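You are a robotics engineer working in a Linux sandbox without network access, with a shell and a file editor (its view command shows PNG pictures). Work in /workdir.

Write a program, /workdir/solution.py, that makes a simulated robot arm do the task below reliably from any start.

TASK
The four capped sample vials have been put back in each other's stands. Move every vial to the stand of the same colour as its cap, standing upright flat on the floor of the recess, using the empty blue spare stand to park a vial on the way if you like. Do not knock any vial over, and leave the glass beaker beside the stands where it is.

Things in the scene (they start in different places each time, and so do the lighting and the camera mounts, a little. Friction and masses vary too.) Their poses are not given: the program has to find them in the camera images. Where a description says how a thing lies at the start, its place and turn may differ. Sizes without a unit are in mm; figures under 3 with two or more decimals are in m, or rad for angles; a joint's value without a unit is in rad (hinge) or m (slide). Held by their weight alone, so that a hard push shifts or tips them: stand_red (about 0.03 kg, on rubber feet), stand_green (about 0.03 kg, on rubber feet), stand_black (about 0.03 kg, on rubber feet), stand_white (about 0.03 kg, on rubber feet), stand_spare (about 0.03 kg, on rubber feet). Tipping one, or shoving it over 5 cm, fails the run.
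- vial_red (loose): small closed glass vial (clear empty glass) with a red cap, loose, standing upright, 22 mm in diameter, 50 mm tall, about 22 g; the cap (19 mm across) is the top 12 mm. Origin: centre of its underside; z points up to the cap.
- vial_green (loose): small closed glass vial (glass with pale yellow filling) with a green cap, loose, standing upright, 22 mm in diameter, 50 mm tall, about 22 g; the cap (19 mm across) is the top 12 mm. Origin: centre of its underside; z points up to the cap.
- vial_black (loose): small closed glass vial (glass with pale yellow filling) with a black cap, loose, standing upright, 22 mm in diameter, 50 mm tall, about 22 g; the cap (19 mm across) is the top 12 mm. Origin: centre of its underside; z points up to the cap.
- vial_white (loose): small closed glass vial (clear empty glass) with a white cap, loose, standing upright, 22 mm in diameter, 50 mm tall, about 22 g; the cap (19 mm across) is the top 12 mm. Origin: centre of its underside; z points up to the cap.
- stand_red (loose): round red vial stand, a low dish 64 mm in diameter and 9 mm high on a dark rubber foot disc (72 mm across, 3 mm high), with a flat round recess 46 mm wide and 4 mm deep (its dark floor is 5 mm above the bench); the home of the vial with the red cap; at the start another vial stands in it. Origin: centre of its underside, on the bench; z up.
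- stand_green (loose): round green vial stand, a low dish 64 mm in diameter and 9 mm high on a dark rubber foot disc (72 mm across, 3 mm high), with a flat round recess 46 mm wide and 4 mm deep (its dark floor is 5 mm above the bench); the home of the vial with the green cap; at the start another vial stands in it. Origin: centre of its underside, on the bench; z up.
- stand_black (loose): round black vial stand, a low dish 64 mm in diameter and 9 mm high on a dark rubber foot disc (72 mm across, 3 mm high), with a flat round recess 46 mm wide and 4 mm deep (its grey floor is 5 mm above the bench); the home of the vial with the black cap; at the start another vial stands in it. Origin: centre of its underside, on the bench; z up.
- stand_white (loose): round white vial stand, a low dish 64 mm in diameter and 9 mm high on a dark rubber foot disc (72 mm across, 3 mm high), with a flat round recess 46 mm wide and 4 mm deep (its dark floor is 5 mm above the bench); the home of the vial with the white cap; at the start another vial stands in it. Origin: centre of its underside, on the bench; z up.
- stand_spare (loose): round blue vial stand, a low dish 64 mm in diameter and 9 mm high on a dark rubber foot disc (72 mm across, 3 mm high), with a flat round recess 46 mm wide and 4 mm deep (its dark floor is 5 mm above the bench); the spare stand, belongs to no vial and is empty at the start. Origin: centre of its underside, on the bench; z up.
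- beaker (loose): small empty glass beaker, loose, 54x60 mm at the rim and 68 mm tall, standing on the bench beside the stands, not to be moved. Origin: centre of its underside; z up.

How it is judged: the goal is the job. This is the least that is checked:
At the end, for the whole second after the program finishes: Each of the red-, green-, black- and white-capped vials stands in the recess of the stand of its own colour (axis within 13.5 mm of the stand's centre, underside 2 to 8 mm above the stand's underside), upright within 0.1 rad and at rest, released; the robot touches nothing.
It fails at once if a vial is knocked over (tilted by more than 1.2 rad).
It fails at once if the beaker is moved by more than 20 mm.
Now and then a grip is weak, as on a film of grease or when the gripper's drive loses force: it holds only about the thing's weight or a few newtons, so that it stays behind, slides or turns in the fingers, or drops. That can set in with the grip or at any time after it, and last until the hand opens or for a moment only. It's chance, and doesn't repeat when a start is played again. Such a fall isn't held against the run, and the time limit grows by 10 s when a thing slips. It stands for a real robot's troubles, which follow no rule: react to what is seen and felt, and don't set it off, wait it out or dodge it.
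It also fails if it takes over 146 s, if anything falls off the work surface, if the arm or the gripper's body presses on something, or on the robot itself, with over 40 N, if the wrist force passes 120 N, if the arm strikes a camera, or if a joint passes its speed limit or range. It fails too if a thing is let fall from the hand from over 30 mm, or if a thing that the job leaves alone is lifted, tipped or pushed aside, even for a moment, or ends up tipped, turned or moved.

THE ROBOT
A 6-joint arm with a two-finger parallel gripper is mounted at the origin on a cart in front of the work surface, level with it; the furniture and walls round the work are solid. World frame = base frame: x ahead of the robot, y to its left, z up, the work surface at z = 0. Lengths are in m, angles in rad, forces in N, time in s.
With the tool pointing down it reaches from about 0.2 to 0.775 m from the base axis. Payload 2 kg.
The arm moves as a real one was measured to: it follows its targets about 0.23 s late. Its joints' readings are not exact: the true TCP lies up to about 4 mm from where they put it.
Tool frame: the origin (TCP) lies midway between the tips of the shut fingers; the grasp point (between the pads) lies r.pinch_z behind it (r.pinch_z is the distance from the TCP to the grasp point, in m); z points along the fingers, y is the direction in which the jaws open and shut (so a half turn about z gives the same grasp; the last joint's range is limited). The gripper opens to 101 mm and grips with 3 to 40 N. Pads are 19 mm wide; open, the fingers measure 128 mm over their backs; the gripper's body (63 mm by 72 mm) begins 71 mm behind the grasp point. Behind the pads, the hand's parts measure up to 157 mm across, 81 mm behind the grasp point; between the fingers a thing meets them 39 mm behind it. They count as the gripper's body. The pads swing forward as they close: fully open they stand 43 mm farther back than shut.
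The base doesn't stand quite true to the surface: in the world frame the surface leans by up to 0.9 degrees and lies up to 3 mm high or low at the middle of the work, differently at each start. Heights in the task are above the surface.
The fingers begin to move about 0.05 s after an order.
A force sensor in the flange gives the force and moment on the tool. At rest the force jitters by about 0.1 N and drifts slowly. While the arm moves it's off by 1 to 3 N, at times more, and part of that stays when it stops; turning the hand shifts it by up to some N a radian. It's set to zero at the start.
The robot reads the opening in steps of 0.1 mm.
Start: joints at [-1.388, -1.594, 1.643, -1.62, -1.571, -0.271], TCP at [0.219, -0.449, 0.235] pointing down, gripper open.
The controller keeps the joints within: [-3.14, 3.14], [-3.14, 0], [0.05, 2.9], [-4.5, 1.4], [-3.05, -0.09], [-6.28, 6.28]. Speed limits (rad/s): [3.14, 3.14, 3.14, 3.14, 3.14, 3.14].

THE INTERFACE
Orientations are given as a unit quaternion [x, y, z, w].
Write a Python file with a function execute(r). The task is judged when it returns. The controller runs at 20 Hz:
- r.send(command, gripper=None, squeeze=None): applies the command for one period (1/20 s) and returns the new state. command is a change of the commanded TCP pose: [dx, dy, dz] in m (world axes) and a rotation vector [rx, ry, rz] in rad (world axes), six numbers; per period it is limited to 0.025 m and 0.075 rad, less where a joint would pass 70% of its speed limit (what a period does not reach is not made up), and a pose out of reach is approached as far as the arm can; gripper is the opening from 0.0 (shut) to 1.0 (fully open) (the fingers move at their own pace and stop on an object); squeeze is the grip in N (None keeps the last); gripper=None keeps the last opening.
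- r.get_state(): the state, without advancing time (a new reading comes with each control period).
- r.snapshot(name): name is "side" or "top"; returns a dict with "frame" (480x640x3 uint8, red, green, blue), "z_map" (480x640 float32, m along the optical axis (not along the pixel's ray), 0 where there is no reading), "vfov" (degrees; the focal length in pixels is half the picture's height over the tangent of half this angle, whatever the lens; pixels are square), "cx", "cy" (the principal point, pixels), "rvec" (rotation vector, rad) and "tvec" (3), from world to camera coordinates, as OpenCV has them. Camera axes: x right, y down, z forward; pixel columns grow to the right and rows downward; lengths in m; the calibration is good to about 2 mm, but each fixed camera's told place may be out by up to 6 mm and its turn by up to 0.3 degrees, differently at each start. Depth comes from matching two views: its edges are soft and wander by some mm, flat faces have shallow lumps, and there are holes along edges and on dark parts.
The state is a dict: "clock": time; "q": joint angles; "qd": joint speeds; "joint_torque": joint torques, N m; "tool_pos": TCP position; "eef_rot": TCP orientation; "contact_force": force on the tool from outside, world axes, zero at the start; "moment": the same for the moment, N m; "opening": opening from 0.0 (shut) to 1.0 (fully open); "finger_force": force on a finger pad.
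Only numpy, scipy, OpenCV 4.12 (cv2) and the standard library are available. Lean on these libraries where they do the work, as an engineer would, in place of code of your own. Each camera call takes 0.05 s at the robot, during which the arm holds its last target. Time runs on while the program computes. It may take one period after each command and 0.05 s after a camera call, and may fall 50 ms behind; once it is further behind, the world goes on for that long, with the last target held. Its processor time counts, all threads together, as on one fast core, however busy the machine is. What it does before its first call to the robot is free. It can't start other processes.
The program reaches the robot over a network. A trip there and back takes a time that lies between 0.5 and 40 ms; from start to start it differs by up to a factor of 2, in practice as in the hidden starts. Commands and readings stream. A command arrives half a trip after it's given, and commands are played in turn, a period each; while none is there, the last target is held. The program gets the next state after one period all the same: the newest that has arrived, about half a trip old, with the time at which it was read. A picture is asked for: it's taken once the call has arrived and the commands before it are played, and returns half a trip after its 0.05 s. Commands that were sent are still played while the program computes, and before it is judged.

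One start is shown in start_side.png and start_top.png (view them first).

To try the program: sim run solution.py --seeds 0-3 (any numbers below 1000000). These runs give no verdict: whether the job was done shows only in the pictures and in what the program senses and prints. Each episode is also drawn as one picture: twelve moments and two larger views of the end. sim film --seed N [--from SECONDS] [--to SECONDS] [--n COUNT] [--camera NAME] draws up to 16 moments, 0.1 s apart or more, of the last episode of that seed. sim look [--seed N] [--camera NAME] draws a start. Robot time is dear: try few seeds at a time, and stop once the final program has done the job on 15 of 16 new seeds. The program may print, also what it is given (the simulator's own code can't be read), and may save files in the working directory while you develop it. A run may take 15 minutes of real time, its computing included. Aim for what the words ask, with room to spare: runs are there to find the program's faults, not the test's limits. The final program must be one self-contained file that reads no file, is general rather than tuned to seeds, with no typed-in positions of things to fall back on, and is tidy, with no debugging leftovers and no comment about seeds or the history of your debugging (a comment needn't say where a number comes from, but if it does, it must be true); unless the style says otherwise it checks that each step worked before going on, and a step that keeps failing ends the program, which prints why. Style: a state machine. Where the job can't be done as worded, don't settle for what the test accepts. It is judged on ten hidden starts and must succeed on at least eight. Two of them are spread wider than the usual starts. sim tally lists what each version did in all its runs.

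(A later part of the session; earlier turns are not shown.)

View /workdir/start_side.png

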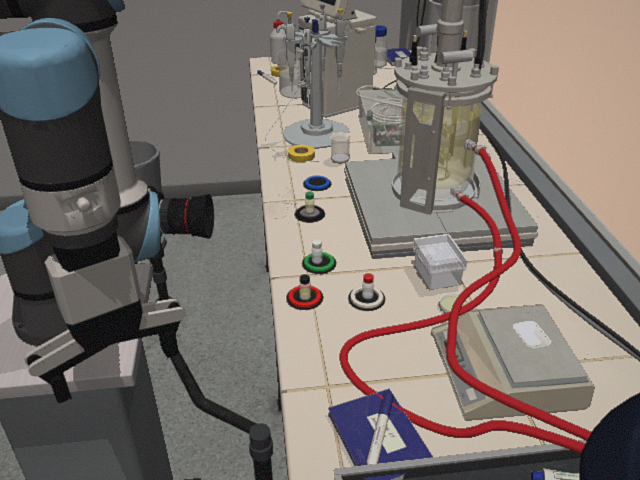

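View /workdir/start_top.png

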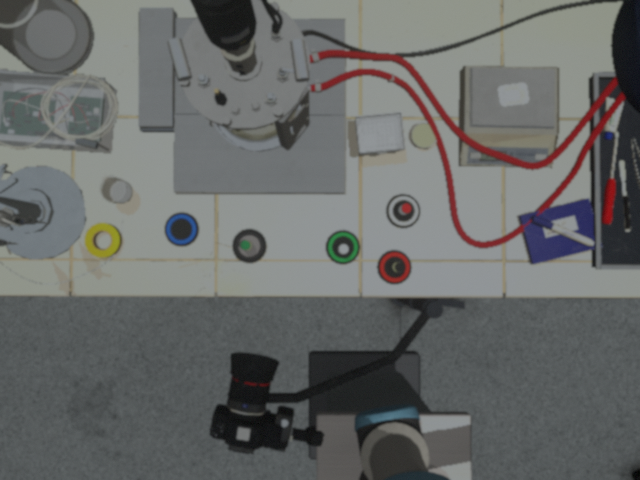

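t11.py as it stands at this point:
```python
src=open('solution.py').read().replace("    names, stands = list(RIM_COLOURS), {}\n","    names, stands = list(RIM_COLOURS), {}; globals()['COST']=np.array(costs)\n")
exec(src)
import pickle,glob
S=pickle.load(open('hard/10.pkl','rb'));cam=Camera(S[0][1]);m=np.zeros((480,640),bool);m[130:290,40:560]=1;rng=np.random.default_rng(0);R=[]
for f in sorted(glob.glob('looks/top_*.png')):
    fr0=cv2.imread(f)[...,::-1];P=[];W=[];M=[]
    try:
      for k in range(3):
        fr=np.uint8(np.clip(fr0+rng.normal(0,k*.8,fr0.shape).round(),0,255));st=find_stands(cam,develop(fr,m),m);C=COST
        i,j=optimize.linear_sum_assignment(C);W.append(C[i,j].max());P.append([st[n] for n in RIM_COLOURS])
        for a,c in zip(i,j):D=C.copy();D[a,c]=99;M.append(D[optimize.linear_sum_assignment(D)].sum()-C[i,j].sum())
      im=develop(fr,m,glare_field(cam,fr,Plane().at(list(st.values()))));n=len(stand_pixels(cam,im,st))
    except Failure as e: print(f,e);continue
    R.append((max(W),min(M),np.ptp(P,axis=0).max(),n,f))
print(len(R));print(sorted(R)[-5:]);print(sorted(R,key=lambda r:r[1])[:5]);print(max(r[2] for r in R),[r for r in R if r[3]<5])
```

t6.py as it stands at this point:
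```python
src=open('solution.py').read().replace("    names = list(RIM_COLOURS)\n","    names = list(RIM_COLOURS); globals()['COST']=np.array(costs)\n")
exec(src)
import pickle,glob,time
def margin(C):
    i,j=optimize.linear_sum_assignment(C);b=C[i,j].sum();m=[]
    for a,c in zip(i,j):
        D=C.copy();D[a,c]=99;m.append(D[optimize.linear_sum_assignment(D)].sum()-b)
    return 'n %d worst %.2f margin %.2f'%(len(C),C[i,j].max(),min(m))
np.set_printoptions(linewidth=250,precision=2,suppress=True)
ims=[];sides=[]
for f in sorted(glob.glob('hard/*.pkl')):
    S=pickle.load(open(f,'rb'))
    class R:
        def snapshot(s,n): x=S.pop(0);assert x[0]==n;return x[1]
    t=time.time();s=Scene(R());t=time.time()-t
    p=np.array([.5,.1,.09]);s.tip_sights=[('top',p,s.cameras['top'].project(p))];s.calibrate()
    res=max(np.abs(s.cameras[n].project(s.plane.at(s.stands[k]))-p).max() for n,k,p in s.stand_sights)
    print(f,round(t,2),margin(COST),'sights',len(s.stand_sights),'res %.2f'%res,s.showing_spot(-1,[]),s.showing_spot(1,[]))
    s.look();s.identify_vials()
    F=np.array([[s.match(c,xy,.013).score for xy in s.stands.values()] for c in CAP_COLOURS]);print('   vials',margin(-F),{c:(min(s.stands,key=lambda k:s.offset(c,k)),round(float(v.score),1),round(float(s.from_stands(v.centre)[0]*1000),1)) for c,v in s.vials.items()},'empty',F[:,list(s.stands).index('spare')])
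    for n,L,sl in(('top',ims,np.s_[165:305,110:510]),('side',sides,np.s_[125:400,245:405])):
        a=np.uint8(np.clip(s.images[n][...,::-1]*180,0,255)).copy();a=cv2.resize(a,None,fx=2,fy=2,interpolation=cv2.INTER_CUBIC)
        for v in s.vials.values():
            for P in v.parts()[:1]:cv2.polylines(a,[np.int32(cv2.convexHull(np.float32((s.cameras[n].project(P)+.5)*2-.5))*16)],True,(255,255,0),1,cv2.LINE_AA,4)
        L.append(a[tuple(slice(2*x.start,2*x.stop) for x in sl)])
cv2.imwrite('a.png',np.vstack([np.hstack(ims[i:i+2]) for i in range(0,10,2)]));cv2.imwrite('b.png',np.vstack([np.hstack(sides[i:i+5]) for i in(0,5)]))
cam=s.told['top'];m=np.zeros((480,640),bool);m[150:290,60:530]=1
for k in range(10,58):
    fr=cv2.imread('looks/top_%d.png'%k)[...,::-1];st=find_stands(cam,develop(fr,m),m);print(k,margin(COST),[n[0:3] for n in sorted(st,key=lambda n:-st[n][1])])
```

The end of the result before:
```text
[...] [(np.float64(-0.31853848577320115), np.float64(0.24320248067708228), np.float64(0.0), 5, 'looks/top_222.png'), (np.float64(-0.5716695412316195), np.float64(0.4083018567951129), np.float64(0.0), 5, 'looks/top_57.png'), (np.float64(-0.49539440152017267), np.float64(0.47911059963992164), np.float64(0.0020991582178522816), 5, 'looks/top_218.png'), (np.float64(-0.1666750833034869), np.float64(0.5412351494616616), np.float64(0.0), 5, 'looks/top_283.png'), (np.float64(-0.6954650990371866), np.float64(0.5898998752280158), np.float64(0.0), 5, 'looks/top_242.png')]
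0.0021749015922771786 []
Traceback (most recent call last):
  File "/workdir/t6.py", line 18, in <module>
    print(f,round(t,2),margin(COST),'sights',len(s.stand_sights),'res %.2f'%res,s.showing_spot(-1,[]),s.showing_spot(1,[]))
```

```bash
cd /workdir; cat > t12.py <<'E'
exec(open('solution.py').read())
import pickle
S=pickle.load(open('hard/10.pkl','rb'));cam=Camera(S[0][1]);m=np.zeros((480,640),bool);m[130:290,40:560]=1;I=[]
for k in(222,57,218,283,242,224,296,29):
    fr=cv2.imread('looks/top_%d.png'%k);st=find_stands(cam,develop(fr[...,::-1],m),m);a=cv2.resize(fr,None,fx=2,fy=2,interpolation=cv2.INTER_CUBIC)
    for n,xy in st.items():
        u=np.int32(cam.project(Plane().at(xy))*2);cv2.putText(a,n,tuple(u+(-20,-38)),0,.6,(0,255,255),2)
    a=a[300:600,200:1100].copy();cv2.putText(a,str(k),(5,20),0,.7,(0,0,255),2);I.append(a)
cv2.imwrite('a.png',np.vstack([np.hstack(I[i:i+2]) for i in range(0,8,2)]))
E
python3 t12.py
```

View /workdir/a.png

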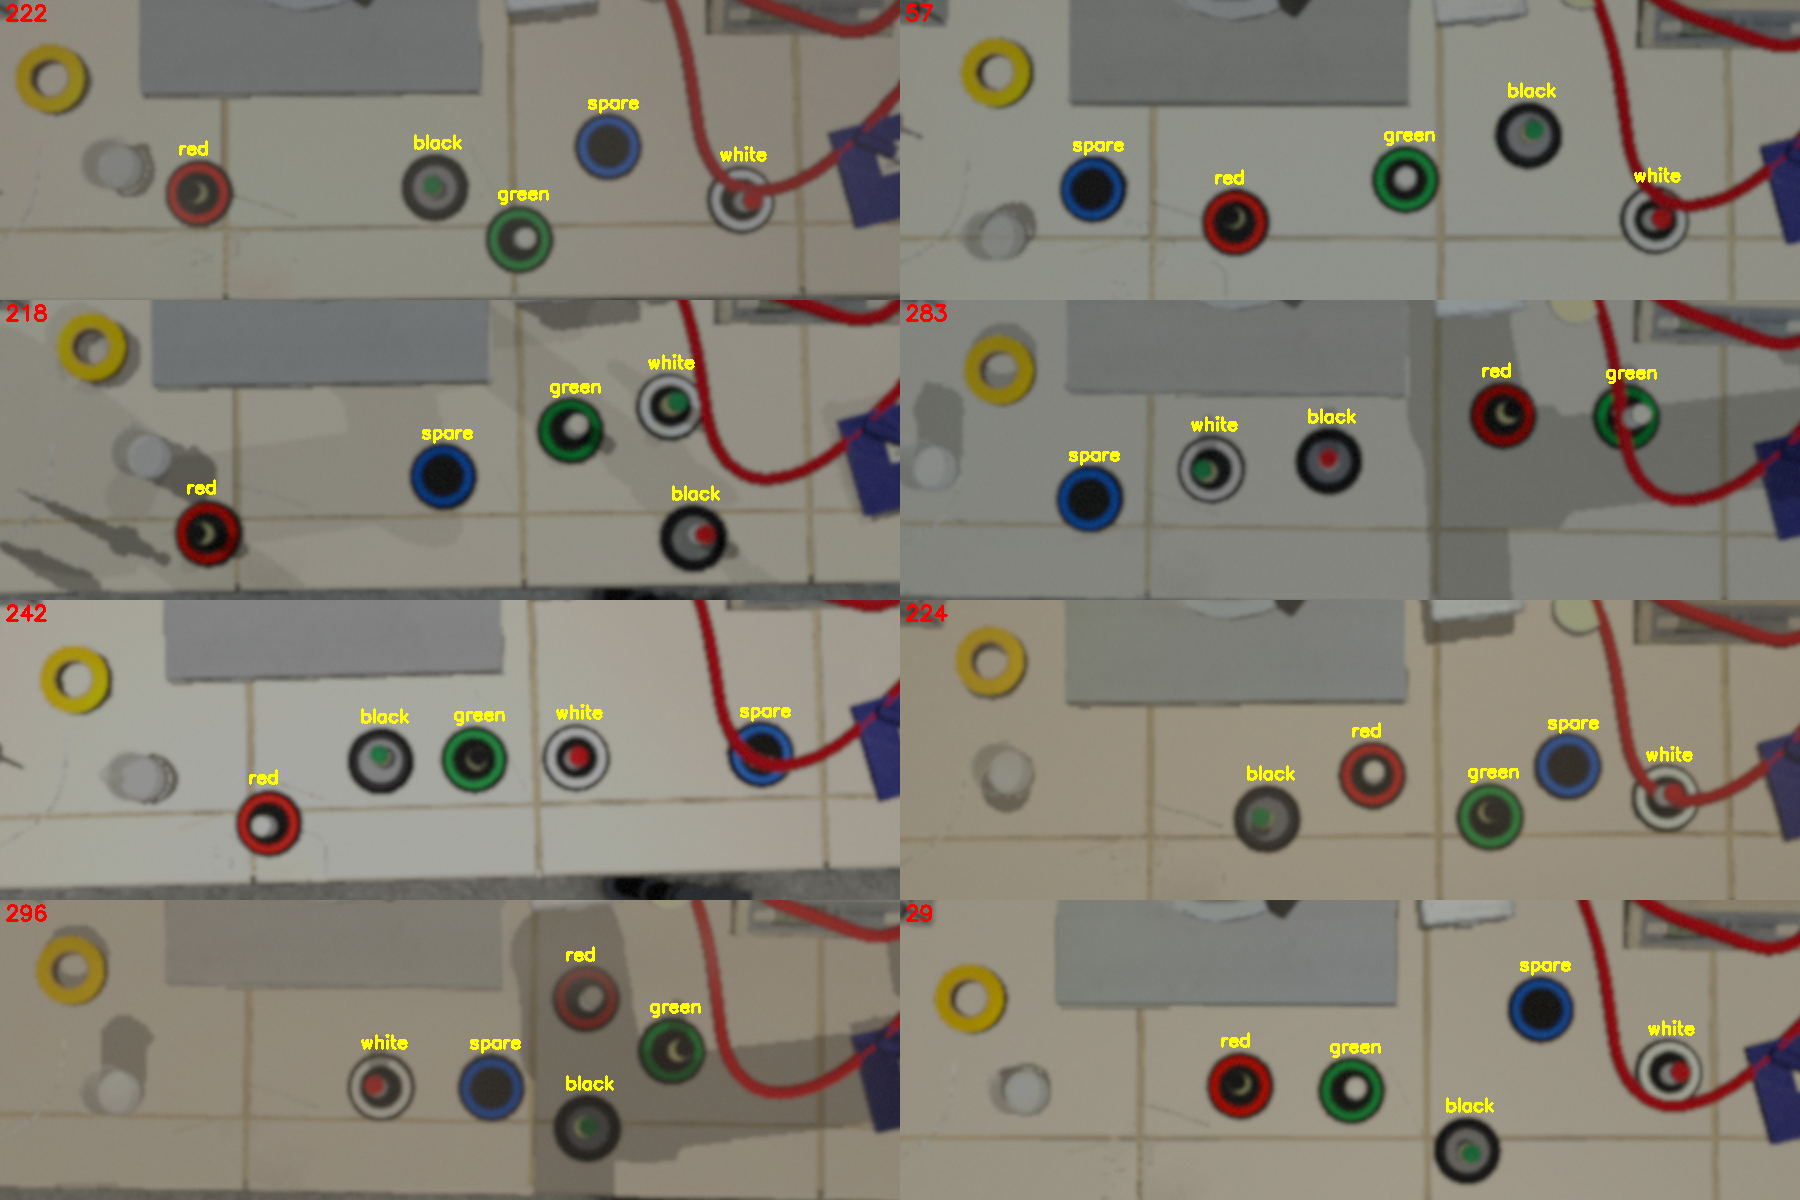

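```bash
cd /workdir; sim run solution.py --seeds 109,222,296 | grep -v "drawn"
```

```text
seed 109: ran (79.74 s, 3.27 s of it while the program computed)
  peaks (forces smoothed over 0.04 s; joint_speed as a share of its limit): {'wrist_N': 12.77, 'joint_speed': 0.45}
  printed:
       7.6 s  moving the black vial to the spare stand
      21.2 s  moving the red vial to the red stand
      26.2 s  the red vial is slipping
      29.9 s  moving the red vial to the red stand
      40.5 s  moving the white vial to the white stand
      51.3 s  moving the green vial to the green stand
      64.5 s  moving the black vial to the black stand
      77.7 s  done: every vial stands in its own stand (mm off centre: red 2.1, green 1.8, black 2.1, white 2.2)
seed 222: ran (68.44 s, 3.04 s of it while the program computed)
  peaks (forces smoothed over 0.04 s; joint_speed as a share of its limit): {'wrist_N': 15.01, 'joint_speed': 0.52}
  printed:
       7.6 s  moving the red vial to the spare stand
      18.8 s  moving the white vial to the white stand
      30.2 s  moving the green vial to the green stand
      40.7 s  moving the black vial to the black stand
      52.8 s  moving the red vial to the red stand
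      66.3 s  done: every vial stands in its own stand (mm off centre: red 0.5, green 2.5, black 1.1, white 2.2)
seed 296: ran (73.88 s, 3.55 s of it while the program computed)
  peaks (forces smoothed over 0.04 s; joint_speed as a share of its limit): {'wrist_N': 14.09, 'joint_speed': 0.46}
  printed:
       7.5 s  moving the white vial to the spare stand
      17.9 s  moving the red vial to the red stand
      29.5 s  moving the white vial to the white stand
      39.9 s  moving the green vial to the spare stand
      50.4 s  moving the black vial to the black stand
      60.8 s  moving the green vial to the green stand
      71.8 s  done: every vial stands in its own stand (mm off centre: red 1.5, green 1.1, black 1.1, white 1.5)
3 run
```

```bash
cd /workdir; md5sum solution.py; sim run solution.py --seeds 1000-1007 > f1.log; grep -v -e "moving the" -e drawn -e printed f1.log
```

```text
a69093f189afce33fd4b3cad673ebfff  solution.py
seed 1000: ran (79.05 s, 3.44 s of it while the program computed)
  peaks (forces smoothed over 0.04 s; joint_speed as a share of its limit): {'wrist_N': 15.17, 'joint_speed': 0.44}
      77.0 s  done: every vial stands in its own stand (mm off centre: red 2.1, green 1.8, black 2.1, white 2.1)
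seed 1001: ran (74.35 s, 3.57 s of it while the program computed)
  peaks (forces smoothed over 0.04 s; joint_speed as a share of its limit): {'wrist_N': 13.75, 'joint_speed': 0.44}
      45.2 s  the green vial is slipping
      72.3 s  done: every vial stands in its own stand (mm off centre: red 1.6, green 1.1, black 0.0, white 0.5)
seed 1002: ran (67.71 s, 3.27 s of it while the program computed)
  peaks (forces smoothed over 0.04 s; joint_speed as a share of its limit): {'wrist_N': 14.56, 'joint_speed': 0.44}
      65.6 s  done: every vial stands in its own stand (mm off centre: red 1.8, green 1.1, black 2.1, white 0.5)
seed 1003: ran (69.65 s, 3.06 s of it while the program computed)
  peaks (forces smoothed over 0.04 s; joint_speed as a share of its limit): {'wrist_N': 12.58, 'joint_speed': 0.44}
      13.2 s  the black vial is slipping
      67.6 s  done: every vial stands in its own stand (mm off centre: red 1.1, green 0.5, black 1.6, white 0.7)
seed 1004: ran (88.48 s, 4.32 s of it while the program computed)
  peaks (forces smoothed over 0.04 s; joint_speed as a share of its limit): {'wrist_N': 16.44, 'joint_speed': 0.42}
      86.2 s  done: every vial stands in its own stand (mm off centre: red 2.9, green 0.5, black 1.0, white 2.5)
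seed 1005: ran (67.29 s, 3.05 s of it while the program computed)
  peaks (forces smoothed over 0.04 s; joint_speed as a share of its limit): {'wrist_N': 12.74, 'joint_speed': 0.43}
      65.2 s  done: every vial stands in its own stand (mm off centre: red 0.7, green 1.4, black 0.5, white 0.5)
seed 1006: ran (78.18 s, 3.57 s of it while the program computed)
  peaks (forces smoothed over 0.04 s; joint_speed as a share of its limit): {'wrist_N': 14.96, 'joint_speed': 0.44}
      76.1 s  done: every vial stands in its own stand (mm off centre: red 1.6, green 1.0, black 1.1, white 1.6)
seed 1007: ran (67.33 s, 2.69 s of it while the program computed)
  peaks (forces smoothed over 0.04 s; joint_speed as a share of its limit): {'wrist_N': 13.39, 'joint_speed': 0.41}
      65.3 s  done: every vial stands in its own stand (mm off centre: red 0.5, green 1.6, black 0.5, white 0.7)
8 run
```

```bash
cd /workdir; sim run solution.py --seeds 1008-1015 > f2.log; grep -v -e "moving the" -e drawn -e printed f2.log; sim tally; md5sum solution.py
python3 - <<'E'
import cv2,glob,numpy as np
I=[]
for s in range(1000,1016):
    a=cv2.imread(glob.glob('pics/film_*_%d.png'%s)[0]);t=a[675+150:675+300,100:520];d=a[675+120:675+390,600+220:600+400]
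    x=np.hstack([cv2.resize(t,(756,270),interpolation=cv2.INTER_CUBIC),d]);cv2.putText(x,str(s),(5,20),0,.7,(0,0,255),2);I.append(x)
cv2.imwrite('a.png',np.vstack([np.hstack(I[i:i+2]) for i in range(0,16,2)]))
E
```

View /workdir/a.png

```text
seed 1008: ran (66.68 s, 3.07 s of it while the program computed)
  peaks (forces smoothed over 0.04 s; joint_speed as a share of its limit): {'wrist_N': 15.72, 'joint_speed': 0.44}
      64.5 s  done: every vial stands in its own stand (mm off centre: red 1.4, green 1.0, black 1.6, white 0.7)
seed 1009: ran (75.92 s, 3.34 s of it while the program computed)
  peaks (forces smoothed over 0.04 s; joint_speed as a share of its limit): {'wrist_N': 10.83, 'joint_speed': 0.42}
      60.2 s  the red vial is slipping
      73.9 s  done: every vial stands in its own stand (mm off centre: red 0.0, green 1.6, black 0.5, white 1.6)
seed 1010: ran (65.65 s, 3.03 s of it while the program computed)
  peaks (forces smoothed over 0.04 s; joint_speed as a share of its limit): {'wrist_N': 12.5, 'joint_speed': 0.4}
      63.6 s  done: every vial stands in its own stand (mm off centre: red 1.6, green 1.1, black 1.1, white 0.7)
seed 1011: ran (84.53 s, 3.52 s of it while the program computed)
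  peaks (forces smoothed over 0.04 s; joint_speed as a share of its limit): {'wrist_N': 16.45, 'joint_speed': 0.41}
      82.4 s  done: every vial stands in its own stand (mm off centre: red 1.0, green 1.6, black 0.7, white 2.5)
seed 1012: ran (77.21 s, 3.5 s of it while the program computed)
  peaks (forces smoothed over 0.04 s; joint_speed as a share of its limit): {'wrist_N': 14.09, 'joint_speed': 0.44}
      75.1 s  done: every vial stands in its own stand (mm off centre: red 1.1, green 0.7, black 1.8, white 0.7)
seed 1013: ran (75.68 s, 3.48 s of it while the program computed)
  peaks (forces smoothed over 0.04 s; joint_speed as a share of its limit): {'wrist_N': 14.59, 'joint_speed': 0.43}
      46.6 s  the green vial is slipping
      73.6 s  done: every vial stands in its own stand (mm off centre: red 0.0, green 1.0, black 1.1, white 2.0)
seed 1014: ran (69.03 s, 3.08 s of it while the program computed)
  peaks (forces smoothed over 0.04 s; joint_speed as a share of its limit): {'wrist_N': 12.56, 'joint_speed': 0.45}
      66.9 s  done: every vial stands in its own stand (mm off centre: red 1.8, green 1.4, black 1.8, white 2.1)
seed 1015: ran (72.15 s, 3.81 s of it while the program computed)
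  peaks (forces smoothed over 0.04 s; joint_speed as a share of its limit): {'wrist_N': 12.0, 'joint_speed': 0.44}
      69.8 s  done: every vial stands in its own stand (mm off centre: red 0.7, green 1.4, black 1.6, white 1.1)
8 run
version 1, cap.py: 4 runs, on seeds 0-3; peak wrist force 0 N, highest fall 0 mm, largest shift of a thing to be left alone 0 mm
version 2, probe.py: 1 runs, on seeds 0; peak wrist force 53 N, highest fall 0 mm, largest shift of a thing to be left alone 0 mm
version 3, dev.py: 2 runs, on seeds 0-1; peak wrist force 21 N, highest fall 0 mm, largest shift of a thing to be left alone 0 mm
version 4, dev.py: 1 runs, on seeds 0; peak wrist force 4 N, highest fall 5 mm, largest shift of a thing to be left alone 0 mm
version 5, dev.py: 3 runs, on seeds 2-4; peak wrist force 21 N, highest fall 19 mm, largest shift of a thing to be left alone 0 mm
version 6, cap.py: 10 runs, on seeds 10,15,20,25,29,33,35,41,44,49; peak wrist force 0 N, highest fall 0 mm, largest shift of a thing to be left alone 0 mm
version 7, dev.py: 4 runs, on seeds 20,25,44,49; peak wrist force 14 N, highest fall 0 mm, largest shift of a thing to be left alone 0 mm
version 8, dev.py: 2 runs, on seeds 34,37; peak wrist force 13 N, highest fall 5 mm, largest shift of a thing to be left alone 0 mm
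version 9, dev.py: 1 runs, on seeds 10; peak wrist force 25 N, highest fall 15 mm, largest shift of a thing to be left alone 0 mm
version 10, solution.py: 10 runs, on seeds 100-109; peak wrist force 16 N, highest fall 0 mm, largest shift of a thing to be left alone 0 mm
version 11, dev.py: 1 runs, on seeds 109; peak wrist force 2 N, highest fall 0 mm, largest shift of a thing to be left alone 0 mm
version 12, solution.py as it stands: 19 runs, on seeds 109,222,296,1000-1015; peak wrist force 16 N, highest fall 0 mm, largest shift of a thing to be left alone 0 mm
a69093f189afce33fd4b3cad673ebfff  solution.py
```

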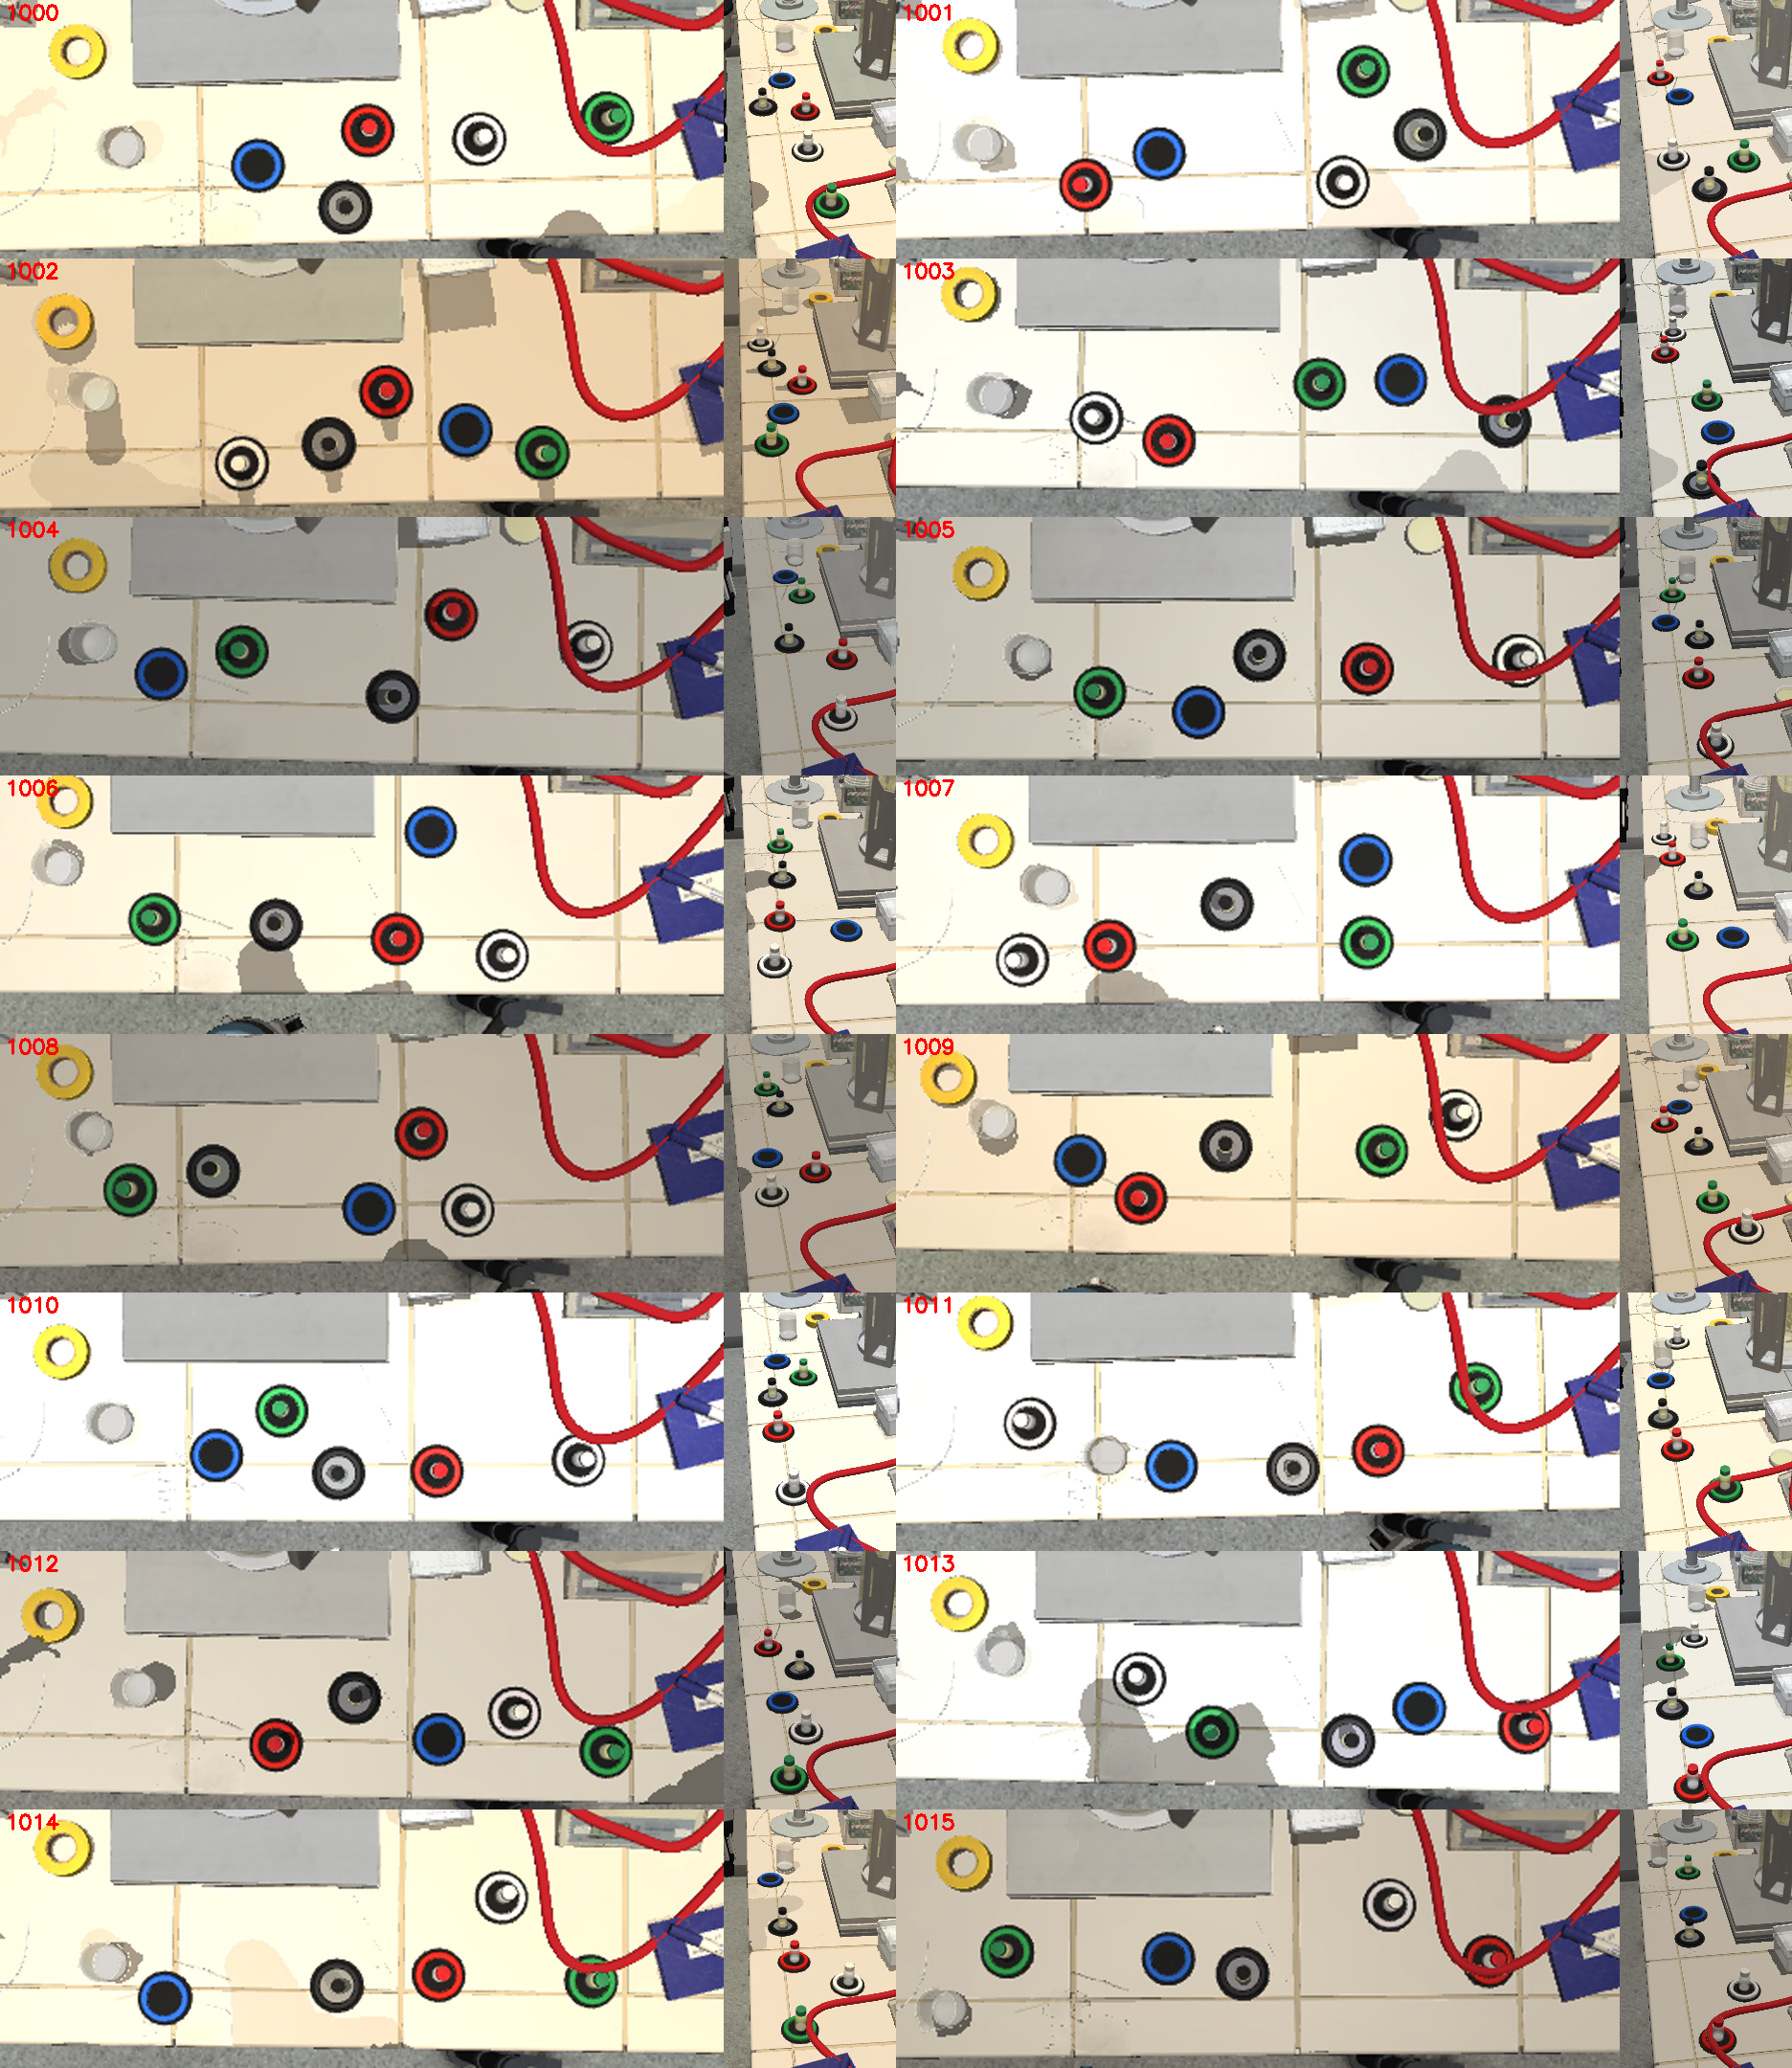

